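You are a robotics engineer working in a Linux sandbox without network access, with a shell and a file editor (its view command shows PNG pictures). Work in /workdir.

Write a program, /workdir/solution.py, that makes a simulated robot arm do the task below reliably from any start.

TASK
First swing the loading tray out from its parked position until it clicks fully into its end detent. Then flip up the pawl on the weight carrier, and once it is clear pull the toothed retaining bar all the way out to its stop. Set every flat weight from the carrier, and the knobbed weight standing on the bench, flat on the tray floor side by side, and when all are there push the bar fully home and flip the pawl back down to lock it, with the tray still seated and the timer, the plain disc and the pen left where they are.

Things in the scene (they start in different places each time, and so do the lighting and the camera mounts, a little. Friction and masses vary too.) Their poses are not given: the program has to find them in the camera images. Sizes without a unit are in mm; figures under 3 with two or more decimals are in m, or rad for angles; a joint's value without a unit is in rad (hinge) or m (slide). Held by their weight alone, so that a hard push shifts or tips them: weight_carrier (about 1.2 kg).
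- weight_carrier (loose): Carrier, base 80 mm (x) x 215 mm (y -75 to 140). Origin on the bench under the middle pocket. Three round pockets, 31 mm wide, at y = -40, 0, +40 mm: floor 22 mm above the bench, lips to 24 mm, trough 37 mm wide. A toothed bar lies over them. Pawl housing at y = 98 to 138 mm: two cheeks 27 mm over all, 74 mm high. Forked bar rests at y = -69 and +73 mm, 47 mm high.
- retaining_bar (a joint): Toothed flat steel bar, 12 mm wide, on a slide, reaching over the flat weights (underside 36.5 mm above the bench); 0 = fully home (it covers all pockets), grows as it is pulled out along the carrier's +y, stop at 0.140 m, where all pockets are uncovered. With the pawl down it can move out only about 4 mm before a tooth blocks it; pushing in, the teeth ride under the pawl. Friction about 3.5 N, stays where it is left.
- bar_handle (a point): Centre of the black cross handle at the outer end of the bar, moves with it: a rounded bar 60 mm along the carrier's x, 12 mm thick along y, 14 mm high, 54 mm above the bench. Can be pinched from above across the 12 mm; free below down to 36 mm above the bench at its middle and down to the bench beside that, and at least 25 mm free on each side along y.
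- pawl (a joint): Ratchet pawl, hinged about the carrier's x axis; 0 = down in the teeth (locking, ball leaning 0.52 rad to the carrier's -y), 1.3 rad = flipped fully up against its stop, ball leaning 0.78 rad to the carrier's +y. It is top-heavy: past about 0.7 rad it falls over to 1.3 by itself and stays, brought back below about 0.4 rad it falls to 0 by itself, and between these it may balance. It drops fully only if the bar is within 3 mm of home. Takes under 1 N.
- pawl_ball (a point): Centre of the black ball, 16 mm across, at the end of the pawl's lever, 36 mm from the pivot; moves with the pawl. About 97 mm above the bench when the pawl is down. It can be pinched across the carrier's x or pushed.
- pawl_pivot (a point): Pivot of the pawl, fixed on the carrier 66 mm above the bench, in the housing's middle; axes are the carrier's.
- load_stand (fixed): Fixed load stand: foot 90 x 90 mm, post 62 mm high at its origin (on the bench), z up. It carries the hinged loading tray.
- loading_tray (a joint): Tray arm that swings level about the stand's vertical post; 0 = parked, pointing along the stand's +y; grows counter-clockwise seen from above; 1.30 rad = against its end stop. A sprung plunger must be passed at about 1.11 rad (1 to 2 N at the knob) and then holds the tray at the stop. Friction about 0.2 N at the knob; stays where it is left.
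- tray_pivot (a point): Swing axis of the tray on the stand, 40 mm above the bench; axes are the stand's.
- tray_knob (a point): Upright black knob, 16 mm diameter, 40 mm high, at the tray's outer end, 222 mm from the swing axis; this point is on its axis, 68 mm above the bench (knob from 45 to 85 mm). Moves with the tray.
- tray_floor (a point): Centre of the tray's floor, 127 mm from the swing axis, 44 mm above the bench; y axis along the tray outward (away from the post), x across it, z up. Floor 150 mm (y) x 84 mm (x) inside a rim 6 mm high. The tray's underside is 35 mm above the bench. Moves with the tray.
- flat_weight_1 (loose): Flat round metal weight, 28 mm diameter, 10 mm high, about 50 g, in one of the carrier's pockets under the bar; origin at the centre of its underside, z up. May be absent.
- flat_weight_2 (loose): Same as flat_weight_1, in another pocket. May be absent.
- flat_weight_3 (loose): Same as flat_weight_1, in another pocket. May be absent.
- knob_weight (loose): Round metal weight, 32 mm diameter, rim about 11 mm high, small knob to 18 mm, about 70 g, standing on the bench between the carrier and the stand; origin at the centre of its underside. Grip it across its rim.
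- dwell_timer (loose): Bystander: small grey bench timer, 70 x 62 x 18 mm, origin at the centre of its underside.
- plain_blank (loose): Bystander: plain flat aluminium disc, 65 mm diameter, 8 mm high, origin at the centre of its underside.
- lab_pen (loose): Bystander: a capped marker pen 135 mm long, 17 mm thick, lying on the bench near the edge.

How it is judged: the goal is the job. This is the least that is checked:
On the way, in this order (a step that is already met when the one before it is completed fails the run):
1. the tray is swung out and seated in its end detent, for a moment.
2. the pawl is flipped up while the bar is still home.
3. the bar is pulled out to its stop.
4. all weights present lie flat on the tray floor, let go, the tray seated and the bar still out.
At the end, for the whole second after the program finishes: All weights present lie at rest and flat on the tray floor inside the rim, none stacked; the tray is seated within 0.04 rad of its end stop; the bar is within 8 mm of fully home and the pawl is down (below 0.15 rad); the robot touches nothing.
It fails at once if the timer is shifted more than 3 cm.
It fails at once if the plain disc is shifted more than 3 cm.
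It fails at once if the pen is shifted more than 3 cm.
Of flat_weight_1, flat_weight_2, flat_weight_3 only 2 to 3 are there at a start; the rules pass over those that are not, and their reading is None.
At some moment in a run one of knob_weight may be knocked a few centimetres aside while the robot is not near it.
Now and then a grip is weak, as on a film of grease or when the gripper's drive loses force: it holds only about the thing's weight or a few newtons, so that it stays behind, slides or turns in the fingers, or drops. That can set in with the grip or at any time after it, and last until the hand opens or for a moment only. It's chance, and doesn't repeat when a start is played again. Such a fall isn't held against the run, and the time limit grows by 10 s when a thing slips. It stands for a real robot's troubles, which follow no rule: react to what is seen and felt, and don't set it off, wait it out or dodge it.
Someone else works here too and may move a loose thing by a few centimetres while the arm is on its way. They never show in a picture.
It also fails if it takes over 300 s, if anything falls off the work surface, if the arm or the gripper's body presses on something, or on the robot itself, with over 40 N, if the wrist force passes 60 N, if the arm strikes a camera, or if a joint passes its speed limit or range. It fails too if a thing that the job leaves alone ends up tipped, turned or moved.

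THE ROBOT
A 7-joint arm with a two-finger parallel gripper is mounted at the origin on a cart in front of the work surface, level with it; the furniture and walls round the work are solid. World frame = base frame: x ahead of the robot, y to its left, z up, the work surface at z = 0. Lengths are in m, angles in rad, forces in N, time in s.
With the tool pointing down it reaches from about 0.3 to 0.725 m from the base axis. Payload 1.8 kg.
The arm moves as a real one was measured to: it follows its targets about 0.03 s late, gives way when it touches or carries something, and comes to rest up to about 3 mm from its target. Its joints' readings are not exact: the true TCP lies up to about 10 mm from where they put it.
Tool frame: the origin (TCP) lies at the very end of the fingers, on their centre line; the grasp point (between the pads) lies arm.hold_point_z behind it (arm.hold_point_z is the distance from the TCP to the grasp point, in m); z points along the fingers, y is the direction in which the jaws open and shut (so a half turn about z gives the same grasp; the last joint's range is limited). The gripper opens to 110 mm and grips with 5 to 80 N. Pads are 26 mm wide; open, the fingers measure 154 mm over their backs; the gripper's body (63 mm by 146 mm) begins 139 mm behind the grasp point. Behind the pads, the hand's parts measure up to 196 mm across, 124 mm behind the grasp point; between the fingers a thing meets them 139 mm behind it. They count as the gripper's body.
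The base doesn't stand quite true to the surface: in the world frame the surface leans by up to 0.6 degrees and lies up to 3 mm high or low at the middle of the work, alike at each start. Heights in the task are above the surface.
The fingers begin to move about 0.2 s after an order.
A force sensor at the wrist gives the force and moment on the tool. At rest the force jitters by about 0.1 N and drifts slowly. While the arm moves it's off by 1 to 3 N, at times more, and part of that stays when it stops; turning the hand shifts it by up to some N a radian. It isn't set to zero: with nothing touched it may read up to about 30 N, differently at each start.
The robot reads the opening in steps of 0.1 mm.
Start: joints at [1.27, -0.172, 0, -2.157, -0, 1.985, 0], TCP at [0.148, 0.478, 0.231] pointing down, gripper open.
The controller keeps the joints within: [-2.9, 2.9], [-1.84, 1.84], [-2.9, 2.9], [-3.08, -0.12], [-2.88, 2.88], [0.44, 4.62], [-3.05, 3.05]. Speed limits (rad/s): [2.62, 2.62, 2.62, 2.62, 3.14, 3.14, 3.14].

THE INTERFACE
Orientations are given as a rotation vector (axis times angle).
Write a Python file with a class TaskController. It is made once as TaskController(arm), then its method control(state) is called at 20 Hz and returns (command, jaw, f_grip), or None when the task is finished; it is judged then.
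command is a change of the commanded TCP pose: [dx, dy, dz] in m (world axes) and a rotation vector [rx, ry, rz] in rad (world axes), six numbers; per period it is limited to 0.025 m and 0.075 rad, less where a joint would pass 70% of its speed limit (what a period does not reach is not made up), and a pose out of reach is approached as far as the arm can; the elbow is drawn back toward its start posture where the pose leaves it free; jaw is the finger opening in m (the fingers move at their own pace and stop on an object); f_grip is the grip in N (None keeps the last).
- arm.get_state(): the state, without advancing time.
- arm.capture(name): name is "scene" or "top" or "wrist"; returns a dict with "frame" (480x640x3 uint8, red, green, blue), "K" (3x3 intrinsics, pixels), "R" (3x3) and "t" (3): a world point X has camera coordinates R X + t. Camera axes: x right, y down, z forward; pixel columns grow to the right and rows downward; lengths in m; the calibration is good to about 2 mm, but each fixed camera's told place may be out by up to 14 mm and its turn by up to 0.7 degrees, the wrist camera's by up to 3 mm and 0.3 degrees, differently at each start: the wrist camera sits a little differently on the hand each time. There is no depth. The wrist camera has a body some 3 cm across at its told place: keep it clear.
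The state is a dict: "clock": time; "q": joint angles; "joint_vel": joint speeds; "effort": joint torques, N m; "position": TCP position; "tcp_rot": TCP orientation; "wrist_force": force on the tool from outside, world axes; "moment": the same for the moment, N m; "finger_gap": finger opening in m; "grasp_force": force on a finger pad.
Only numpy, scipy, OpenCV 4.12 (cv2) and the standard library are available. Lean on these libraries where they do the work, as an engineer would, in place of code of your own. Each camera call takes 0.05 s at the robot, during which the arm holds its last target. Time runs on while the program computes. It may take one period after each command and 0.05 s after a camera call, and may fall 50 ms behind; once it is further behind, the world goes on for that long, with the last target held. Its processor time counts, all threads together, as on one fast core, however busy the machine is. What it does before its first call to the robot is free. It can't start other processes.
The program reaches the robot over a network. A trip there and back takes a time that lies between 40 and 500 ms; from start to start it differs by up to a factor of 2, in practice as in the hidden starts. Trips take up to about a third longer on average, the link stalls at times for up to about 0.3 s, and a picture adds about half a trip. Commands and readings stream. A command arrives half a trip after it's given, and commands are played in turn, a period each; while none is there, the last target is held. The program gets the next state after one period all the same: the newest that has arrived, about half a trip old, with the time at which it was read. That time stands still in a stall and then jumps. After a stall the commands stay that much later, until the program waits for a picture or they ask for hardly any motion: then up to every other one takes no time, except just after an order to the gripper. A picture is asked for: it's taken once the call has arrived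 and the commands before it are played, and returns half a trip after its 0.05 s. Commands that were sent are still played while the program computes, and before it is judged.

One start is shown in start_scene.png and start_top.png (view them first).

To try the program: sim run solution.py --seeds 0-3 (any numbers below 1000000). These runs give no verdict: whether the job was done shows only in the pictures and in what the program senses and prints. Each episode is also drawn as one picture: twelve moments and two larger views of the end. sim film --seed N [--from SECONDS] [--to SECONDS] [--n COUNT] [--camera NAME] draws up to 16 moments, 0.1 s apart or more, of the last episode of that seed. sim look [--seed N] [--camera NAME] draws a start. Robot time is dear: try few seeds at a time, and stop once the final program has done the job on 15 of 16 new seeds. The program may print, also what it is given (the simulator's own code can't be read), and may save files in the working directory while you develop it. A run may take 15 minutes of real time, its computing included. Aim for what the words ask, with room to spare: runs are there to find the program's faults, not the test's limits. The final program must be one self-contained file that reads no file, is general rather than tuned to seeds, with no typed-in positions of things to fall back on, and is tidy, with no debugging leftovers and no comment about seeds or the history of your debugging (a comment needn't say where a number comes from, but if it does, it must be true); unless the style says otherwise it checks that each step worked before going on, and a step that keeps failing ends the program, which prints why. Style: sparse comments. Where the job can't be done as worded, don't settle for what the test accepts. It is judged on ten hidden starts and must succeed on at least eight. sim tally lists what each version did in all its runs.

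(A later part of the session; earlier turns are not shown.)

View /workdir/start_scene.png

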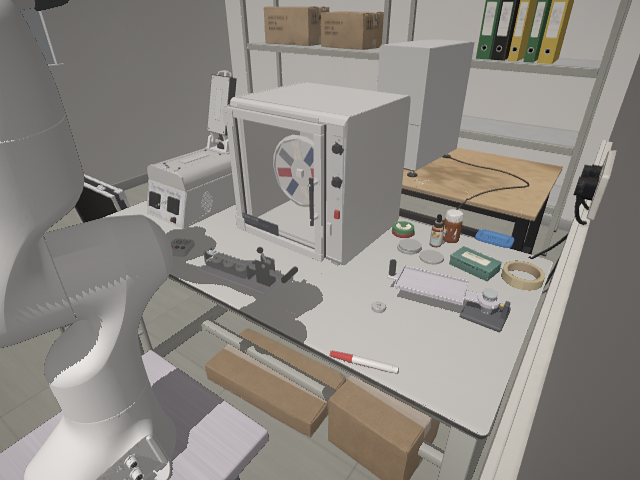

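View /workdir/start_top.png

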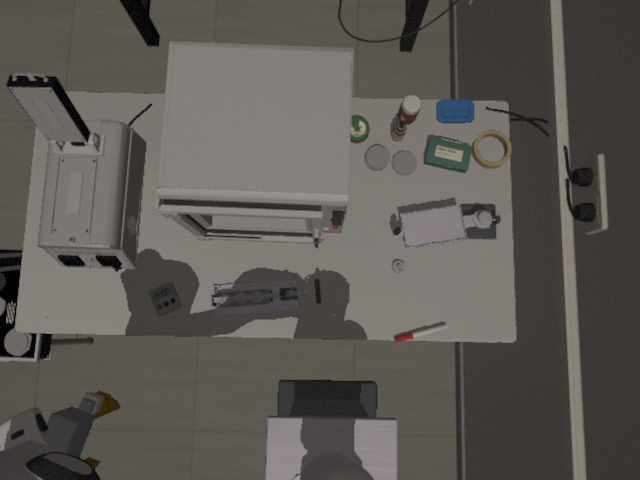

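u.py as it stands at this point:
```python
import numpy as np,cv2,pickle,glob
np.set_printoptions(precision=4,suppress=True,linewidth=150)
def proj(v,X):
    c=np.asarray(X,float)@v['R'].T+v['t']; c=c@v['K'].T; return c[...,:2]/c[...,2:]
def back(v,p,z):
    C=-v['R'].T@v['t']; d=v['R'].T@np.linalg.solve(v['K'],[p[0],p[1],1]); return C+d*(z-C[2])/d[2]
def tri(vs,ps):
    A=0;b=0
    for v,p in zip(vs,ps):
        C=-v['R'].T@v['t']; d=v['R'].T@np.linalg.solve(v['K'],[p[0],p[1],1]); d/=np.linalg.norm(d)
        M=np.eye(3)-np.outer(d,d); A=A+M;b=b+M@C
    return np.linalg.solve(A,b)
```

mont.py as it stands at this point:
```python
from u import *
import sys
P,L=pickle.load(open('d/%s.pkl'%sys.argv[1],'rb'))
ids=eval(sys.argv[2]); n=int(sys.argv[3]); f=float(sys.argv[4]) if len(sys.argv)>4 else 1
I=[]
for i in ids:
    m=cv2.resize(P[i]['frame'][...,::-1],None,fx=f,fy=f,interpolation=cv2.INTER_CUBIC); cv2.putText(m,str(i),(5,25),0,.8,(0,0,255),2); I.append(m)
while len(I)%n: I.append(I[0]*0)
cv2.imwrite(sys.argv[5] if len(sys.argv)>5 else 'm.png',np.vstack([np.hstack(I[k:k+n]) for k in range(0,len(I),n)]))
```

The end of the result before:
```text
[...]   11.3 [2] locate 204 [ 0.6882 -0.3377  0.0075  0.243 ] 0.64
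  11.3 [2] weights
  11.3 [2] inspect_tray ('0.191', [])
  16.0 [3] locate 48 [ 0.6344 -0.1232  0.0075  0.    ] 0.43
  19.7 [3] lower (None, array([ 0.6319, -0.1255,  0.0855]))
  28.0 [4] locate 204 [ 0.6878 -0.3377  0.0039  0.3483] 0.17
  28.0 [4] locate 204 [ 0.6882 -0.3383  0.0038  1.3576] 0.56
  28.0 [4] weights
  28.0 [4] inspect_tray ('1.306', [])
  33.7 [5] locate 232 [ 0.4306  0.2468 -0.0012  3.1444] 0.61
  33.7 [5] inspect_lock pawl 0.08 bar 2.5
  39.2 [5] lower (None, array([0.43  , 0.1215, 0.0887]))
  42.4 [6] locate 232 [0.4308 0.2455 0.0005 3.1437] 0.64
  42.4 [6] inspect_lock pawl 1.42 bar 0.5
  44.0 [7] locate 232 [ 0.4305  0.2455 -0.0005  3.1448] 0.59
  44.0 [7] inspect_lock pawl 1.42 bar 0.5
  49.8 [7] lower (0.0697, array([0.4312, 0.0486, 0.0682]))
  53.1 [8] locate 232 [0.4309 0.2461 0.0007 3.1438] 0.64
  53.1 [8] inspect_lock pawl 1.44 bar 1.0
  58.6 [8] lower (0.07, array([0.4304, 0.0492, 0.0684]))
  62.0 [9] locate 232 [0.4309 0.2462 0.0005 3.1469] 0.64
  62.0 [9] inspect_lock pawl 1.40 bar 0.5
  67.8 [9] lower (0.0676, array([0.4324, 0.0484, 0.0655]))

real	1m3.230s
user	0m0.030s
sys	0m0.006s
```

```bash
cd /workdir; cat > lg.py <<'E'
from u import *
import sys
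P,L=pickle.load(open('d/%s.pkl'%sys.argv[1],'rb'))
a,b=map(float,sys.argv[2:4]);k=int(sys.argv[4]) if len(sys.argv)>4 else 1
for l in L[(L[:,0]>a)&(L[:,0]<b)][::k]: print('%.2f'%l[0],(l[1:4]*1e3).round(1),(l[4:7]*1e3).round(1),l[7:10].round(1),'%.1f %.1f'%(l[10]*1e3,l[11]))
E
python3 lg.py r6929 18.6 26.6 3; echo; python3 lg.py r6929 39 41.3 2; echo; python3 lg.py r6929 44 50.4 2; python3 mont.py r6929 'range(2,8)' 3; sim film --seed 0 --from 49 --to 50 --n 4 --camera scene
```

View /workdir/m.png

View /workdir/pics/film_3_0.png

```text
18.63 [ 634.2 -122.8  101.5] [ 634.4 -123.2  101.5] [ 8.9 -2.2  9.5] 45.0 0.0
18.79 [ 634.1 -123.3  101.5] [ 634.4 -123.2  101.5] [ 9.1 -2.1  9.3] 45.0 0.0
18.94 [ 634.2 -123.1  101.5] [ 634.4 -123.2  101.5] [ 9.2 -2.2  9.3] 45.0 0.0
19.09 [ 634.2 -123.1  101.4] [ 634.4 -123.2   95.5] [ 9.3 -2.   9.5] 45.0 0.0
19.24 [ 633.6 -123.1   99.4] [ 634.4 -123.2   89.5] [ 8.4 -1.2  8.3] 45.0 0.0
19.39 [ 633.8 -123.1   91.4] [ 634.4 -123.2   83.5] [ 8.2 -2.5 11.9] 45.0 0.0
19.54 [ 633.1 -124.3   88.8] [ 634.4 -123.2   77.5] [ 9.  -2.2  8.9] 45.0 0.0
19.69 [ 632.2 -125.1   86.4] [ 634.4 -123.2   71.5] [ 8.9 -2.   9.4] 45.0 0.0
19.84 [ 630.9 -126.8   82.6] [ 634.4 -123.2   71.5] [ 9.1 -1.3 10. ] 45.0 0.0
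19.99 [ 628.6 -130.2   75.2] [ 634.4 -123.2   71.5] [10.2 -0.6  8.8] 45.0 0.0
20.14 [ 628.4 -132.5   71.8] [ 634.4 -123.2   71.5] [ 9.5 -2.5  9.2] 27.5 0.0
20.29 [ 628.1 -132.8   71.1] [ 634.4 -123.2   71.5] [ 8.8 -2.1  9.4] 19.3 0.0
20.44 [ 628.  -132.8   71.1] [ 633.8 -123.4   71.5] [ 8.7 -2.2  9.2] 19.0 0.1
20.59 [ 628.  -132.8   71. ] [ 630.4 -124.3   71.5] [ 9.1 -2.4  9.3] 19.0 0.1
20.74 [ 627.9 -132.4   71.1] [ 624.5 -125.9   71.5] [ 9.  -1.4 10.3] 19.0 0.0
20.89 [ 626.8 -128.7   72.2] [ 616.4 -128.5   71.5] [10.1 -2.4  9.3] 19.0 0.0
21.04 [ 620.4 -126.2   71. ] [ 606.5 -132.2   71.5] [ 8.2 -2.   9.6] 19.0 0.0
21.19 [ 610.2 -132.    71.2] [ 595.1 -137.    71.5] [ 9.6 -2.4  8.4] 19.0 0.1
21.34 [ 599.4 -136.    71.6] [ 582.8 -143.1   71.5] [ 9.5 -2.4  8.8] 19.0 0.1
21.49 [ 587.4 -141.4   71.3] [ 569.9 -150.6   71.5] [ 8.6 -1.3  9.8] 19.0 0.1
21.64 [ 574.2 -148.9   71.4] [ 556.8 -159.5   71.5] [ 7.9 -2.8  9.6] 19.0 0.1
21.79 [ 561.2 -157.4   71.3] [ 544.  -169.6   71.5] [ 8.  -2.4  8.9] 19.0 0.1
21.94 [ 548.1 -167.2   71.3] [ 531.7 -180.9   71.5] [ 8.8 -3.   8.3] 19.0 0.1
22.09 [ 535.7 -178.    71.4] [ 520.4 -192.9   71.5] [ 9.9 -0.9  8.8] 19.0 0.1
22.24 [ 524.  -190.    71.4] [ 510.2 -205.5   71.5] [ 8.7 -0.4  8.6] 19.0 0.1
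22.39 [ 513.2 -202.8   71.3] [ 501.4 -218.3   71.5] [ 7.9 -1.6 10.2] 19.0 0.1
22.54 [ 504.  -215.7   71.3] [ 493.9 -230.8   71.5] [ 8.6 -2.  10.3] 19.0 0.6
22.69 [ 497.1 -226.8   71.2] [ 487.7 -242.6   71.5] [ 9.3 -2.3  8.7] 19.0 1.0
22.84 [ 490.  -239.6   71.1] [ 482.9 -253.4   71.5] [10.2 -2.5 10.6] 19.0 0.4
22.99 [ 484.3 -251.4   71.2] [ 479.3 -262.6   71.5] [ 7.5 -0.4  9.9] 19.0 0.1
23.14 [ 479.7 -260.8   71.4] [ 476.8 -270.    71.5] [ 9.1 -1.2  9.7] 19.0 0.4
23.29 [ 476.5 -268.9   72.1] [ 475.2 -275.    71.5] [ 8.9 -0.5  9.1] 19.0 0.2
23.44 [ 474.9 -274.7   71.8] [ 474.5 -277.4   71.5] [ 8.6 -0.4  9.4] 19.0 0.0
23.59 [ 474.2 -278.2   71.8] [ 474.4 -277.6   71.5] [10.  -0.1  9.1] 19.0 0.0
23.74 [ 474.  -278.7   71.8] [ 474.4 -277.6   71.5] [9.1 0.1 9.5] 19.0 0.0
23.89 [ 474.  -278.7   71.8] [ 474.3 -278.2   71.5] [9.1 0.2 9.5] 19.0 0.0
24.04 [ 474.  -278.7   71.8] [ 473.7 -280.2   71.5] [ 8.8 -0.   9.7] 19.0 0.0
24.19 [ 473.5 -280.2   71.9] [ 473.2 -282.1   71.5] [ 9.  -0.1  9.3] 19.0 0.1
24.34 [ 472.7 -282.8   71.8] [ 472.7 -284.    71.5] [9.1 0.7 8.7] 19.0 0.0
24.49 [ 472.4 -284.3   71.8] [ 472.2 -286.    71.5] [8.8 0.3 9.4] 19.0 0.0
24.64 [ 471.9 -286.3   71.9] [ 471.8 -287.9   71.5] [ 8.7 -0.6  9.3] 19.0 0.0
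24.79 [ 471.4 -288.4   71.8] [ 471.3 -289.8   71.5] [8.3 0.4 9.3] 19.0 0.0
24.94 [ 471.  -290.2   71.8] [ 470.9 -291.8   71.5] [ 8.9 -0.4  9.8] 19.0 0.0
25.09 [ 470.6 -292.2   71.9] [ 470.5 -293.8   71.5] [ 9.  -0.3  9.9] 19.0 0.0
25.24 [ 470.2 -294.1   71.9] [ 470.1 -295.7   71.5] [9.4 0.8 9.2] 19.0 0.0
25.39 [ 470.1 -294.9   71.8] [ 469.7 -297.7   71.5] [ 9.  -1.5  9.2] 19.0 0.7
25.54 [ 470.  -295.3   71.8] [ 469.3 -299.6   71.5] [ 9.3 -3.1  9.1] 19.0 1.6
25.69 [ 470.1 -295.7   71.7] [ 469.2 -300.3   71.5] [ 8.8 -4.7  8.5] 19.0 2.5
25.84 [ 470.1 -295.8   71.7] [ 469.2 -300.3   71.5] [ 9.1 -5.6  8.3] 19.0 3.0
25.99 [ 470.  -296.1   71.8] [ 469.2 -300.3   71.5] [ 8.4 -1.2  9. ] 23.8 0.0
26.14 [ 468.3 -301.4   72.3] [ 469.2 -300.3   71.5] [9.3 1.3 9.8] 44.0 0.0
26.29 [ 468.8 -300.5   72. ] [ 469.2 -300.3   72.9] [ 8.9 -0.1  9.8] 45.0 0.0
26.44 [ 468.9 -300.3   72.1] [ 469.2 -300.3   89.3] [8.8 0.4 9.8] 45.0 0.0
26.59 [ 470.8 -301.5   78.4] [ 469.2 -300.3  112.8] [ 8.2  0.4 10.9] 45.0 0.0

39.02 [430.2 121.5  94.1] [430.9 122.2  88.8] [9.2 0.4 9.6] 56.0 0.0
39.12 [430.1 121.5  90.7] [430.9 122.2  84.9] [ 8.2 -0.   9.4] 56.0 0.0
39.22 [430.  121.5  87. ] [430.9 122.2  84.9] [ 7.7 -0.2  9.4] 56.0 0.0
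39.33 [430.2 121.5  84.2] [430.9 122.2  84.9] [ 8.6  0.3 10.3] 56.0 0.0
39.42 [430.6 121.6  84.5] [430.9 122.2  84.9] [8.7 0.7 9. ] 56.0 0.0
39.52 [430.8 121.7  84.6] [430.9 120.5  84.9] [8.6 0.5 9.3] 56.0 0.0
39.62 [430.9 121.4  84.6] [430.9 117.1  84.9] [ 9.3 -0.6  9.1] 56.0 0.0
39.73 [431.5 118.4  84.6] [430.9 113.6  84.9] [9.5 0.4 8.9] 56.0 0.0
39.83 [431.5 114.4  84.6] [430.9 110.2  84.9] [8.3 0.9 9.7] 56.0 0.0
39.92 [431.4 111.2  84.8] [430.9 106.8  84.9] [ 8.8 -0.5  8.1] 56.0 0.6
40.02 [431.7 109.   85.5] [430.9 103.3  84.9] [ 8.6 -1.3  8.8] 56.0 0.4
40.12 [431.4 105.1  85.2] [430.9  99.9  84.9] [ 8.5 -0.4  9.3] 56.0 0.2
40.23 [431.2 100.6  84.7] [430.9  96.5  84.9] [8.3 0.3 8.9] 56.0 0.1
40.33 [431.3  97.2  84.7] [430.9  93.   84.9] [ 8.9 -0.1  9.7] 56.0 0.1
40.42 [431.2  94.1  84.9] [430.9  89.6  84.9] [8.5 0.  9.3] 56.0 0.0
40.52 [431.1  90.5  84.8] [430.9  86.2  84.9] [9.  0.6 8.8] 56.0 0.0
40.62 [431.1  86.8  84.7] [430.9  82.7  84.9] [8.9 0.3 9.7] 56.0 0.0
40.73 [431.1  83.5  84.8] [430.9  79.3  84.9] [8.7 0.9 9.1] 56.0 0.0
40.83 [431.1  80.1  84.8] [430.9  77.6  84.9] [8.4 0.  9.4] 56.0 0.1
40.92 [431.3  77.8  85.1] [430.9  77.6  84.9] [ 8.1 -1.3  8.6] 56.0 1.2
41.02 [431.4  78.   85.4] [430.9  77.6  86.2] [ 8.2 -1.5  8.6] 56.0 0.8
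41.12 [431.4  78.   85.5] [430.9  77.6  94.7] [ 8.1 -1.5  9.1] 56.0 0.7
41.23 [431.9  78.   89.1] [430.9  77.6 106.9] [ 8.6  0.4 10.9] 56.0 0.0

44.02 [391.5 154.9 135.1] [391.4 153.9 135.4] [8.5 0.5 9.2] 110.0 0.0
44.66 [391.6 154.6 135.2] [395.1 144.3 134.4] [ 9.  -0.1  9.4] 110.0 0.0
44.76 [393.4 149.5 135.1] [401.3 128.  132.8] [ 7.7 -1.7  9.7] 110.0 0.0
44.86 [398.3 133.4 134.4] [409.  107.8 130.7] [ 7.  -1.7  9.6] 98.4 0.0
44.96 [406.2 110.6 132.4] [416.9  87.  128.6] [10.   0.4 10.4] 61.1 0.0
45.06 [414.2  88.7 129.3] [424.   68.4 126.7] [8.1 3.  8.2] 34.3 0.0
45.16 [421.6  69.9 127. ] [429.1  55.  125.4] [8.3 1.8 9.5] 30.5 0.0
45.26 [427.7  54.9 125.8] [431.   49.9 124.9] [8.8 1.3 9.2] 30.0 0.0
45.35 [430.6  47.4 125. ] [431.   49.9 119.3] [9.6 2.7 9.4] 30.0 0.0
45.46 [430.7  47.7 124.1] [431.   49.9 105.9] [8.5 0.8 8.9] 30.0 0.0
45.56 [430.   49.2 118.3] [431.   49.9  89.9] [7.8 1.7 7. ] 30.0 0.0
45.66 [429.1  48.7 101.6] [431.   49.9  76.5] [ 8.  -0.7  9.4] 30.0 0.0
45.76 [429.1  48.2  81.7] [431.   49.9  70.9] [ 8.  -0.2 10.8] 30.0 0.0
45.86 [430.1  48.4  69.4] [431.   49.9  70.9] [ 9.1  1.  11.4] 30.0 0.2
45.96 [431.3  47.6  68.6] [431.   49.9  70.9] [ 8.8  1.1 10.5] 30.0 0.0
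46.06 [432.2  48.4  71. ] [431.   49.9  70.9] [8.9 0.8 8.6] 30.0 0.0
46.16 [431.3  49.1  71.2] [431.   49.9  70.9] [8.5 0.2 9.5] 30.0 0.0
46.26 [431.3  48.7  71.2] [431.   49.9  70.9] [8.8 0.8 9.3] 30.0 0.0
46.36 [431.4  48.4  71.2] [431.   49.9  70.9] [8.7 0.5 9.4] 30.0 0.0
46.46 [431.3  48.7  71.2] [431.   49.9  70.9] [8.8 0.2 9.7] 30.0 0.0
46.56 [431.3  48.7  71.2] [431.   49.9  70.9] [8.8 0.6 9.4] 30.0 0.0
46.66 [431.4  48.6  71.2] [431.   49.9  70.9] [8.7 0.5 9.3] 30.0 0.0
46.76 [431.4  48.6  71.2] [431.   49.9  70.9] [8.5 0.5 9.3] 30.0 0.0
46.86 [431.4  48.7  71.2] [431.   49.9  70.9] [8.8 0.5 9.3] 30.0 0.0
46.96 [431.4  48.7  71.2] [431.   49.9  70.9] [8.6 0.6 9.3] 30.0 0.0
47.06 [431.4  48.6  71.3] [431.   49.9  70.9] [8.6 0.4 9.5] 30.0 0.0
47.16 [431.4  48.6  71.3] [431.   49.9  70.9] [8.7 0.5 9.4] 30.0 0.0
47.26 [431.4  48.7  71.3] [431.   49.9  70.9] [8.7 0.5 9.4] 30.0 0.0
47.36 [431.4  48.7  71.3] [431.   49.9  70.9] [8.7 0.5 9.5] 30.0 0.0
47.46 [431.4  48.6  71.3] [431.   49.9  70.9] [8.7 0.4 9.2] 30.0 0.0
47.56 [431.4  48.7  71.3] [431.   49.9  70.9] [8.6 0.5 9.5] 30.0 0.0
47.66 [431.2  49.1  71.2] [431.   49.9  70.9] [8.6 1.  9.7] 30.0 0.0
47.76 [431.1  49.6  71.2] [431.   49.9  70.9] [9.3 1.3 8.5] 30.0 0.7
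47.86 [431.1  49.2  71.2] [431.   49.9  70.9] [9.2 0.8 9.2] 30.0 0.1
47.96 [431.1  49.5  71.2] [431.   49.9  70.9] [9.4 1.2 8.8] 30.0 0.5
48.06 [431.1  49.3  71.2] [431.   49.9  70.9] [9.3 1.1 9.1] 30.0 0.2
48.16 [431.1  49.4  71.2] [431.   49.9  70.9] [9.1 1.4 9.1] 30.0 0.4
48.26 [431.1  49.4  71.2] [431.   49.9  70.9] [9.1 1.3 9. ] 30.0 0.3
48.36 [431.1  49.4  71.2] [431.   49.9  70.9] [9.1 1.3 9. ] 30.0 0.3
48.46 [431.1  49.4  71.2] [431.   49.9  70.9] [8.9 1.4 9.1] 30.0 0.3
48.56 [431.1  49.4  71.2] [431.   49.9  70.9] [9.1 1.2 9.2] 30.0 0.3
48.66 [431.1  49.4  71.2] [431.   49.9  70.9] [9.  1.3 9. ] 30.0 0.3
48.76 [431.1  49.4  71.2] [431.   49.9  70.9] [9.1 1.3 9.1] 30.0 0.3
48.86 [431.1  49.4  71.2] [431.   49.9  70.9] [9.  1.3 9. ] 30.0 0.3
48.96 [431.1  49.4  71.2] [431.   49.9  70.9] [9.1 1.5 8.9] 30.0 0.4
49.06 [431.   49.6  71.2] [431.   49.9  70.9] [9.4 1.9 8.2] 30.0 0.8
49.16 [431.   49.5  71.2] [431.   49.9  70.9] [9.1 1.5 8.7] 30.0 0.6
49.25 [431.   49.5  71.2] [431.   49.9  70.9] [9.1 1.6 8.5] 30.0 0.6
49.36 [431.   49.5  71.2] [431.   49.9  70.9] [9.1 1.4 8.4] 30.0 0.6
49.46 [431.   49.5  71.2] [431.   49.9  70.9] [9.3 1.6 8.6] 30.0 0.6
49.56 [431.   49.5  71.2] [431.   49.9  66.9] [9.2 1.5 8.5] 30.0 0.6
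49.66 [430.9  49.5  70.7] [431.   49.9  62.9] [9.3 1.7 6.6] 30.0 1.1
49.76 [431.2  48.6  68.2] [431.2  48.6  68.2] [8.5 4.9 3.3] 29.9 3.0
49.86 [431.5  47.3  66.4] [431.2  48.6  68.2] [8.6 2.7 8.6] 30.0 1.0
49.96 [431.4  48.2  67.5] [431.2  48.6  68.2] [8.7 1.3 8.6] 30.0 0.7
50.06 [431.5  48.3  67.6] [431.2  48.6  74. ] [8.8 1.5 8.3] 30.0 0.7
50.16 [431.5  48.3  67.9] [431.2  48.6  88.3] [ 8.9  1.  10.3] 30.0 0.3
50.26 [431.9  48.9  74.2] [431.2  48.6 106.1] [ 8.9  0.2 12.5] 30.0 0.0
50.36 [433.   49.5  92.7] [431.2  48.6 122.8] [ 8.9  0.7 11. ] 30.0 0.0
picture: /workdir/pics/part_0_0.png
```

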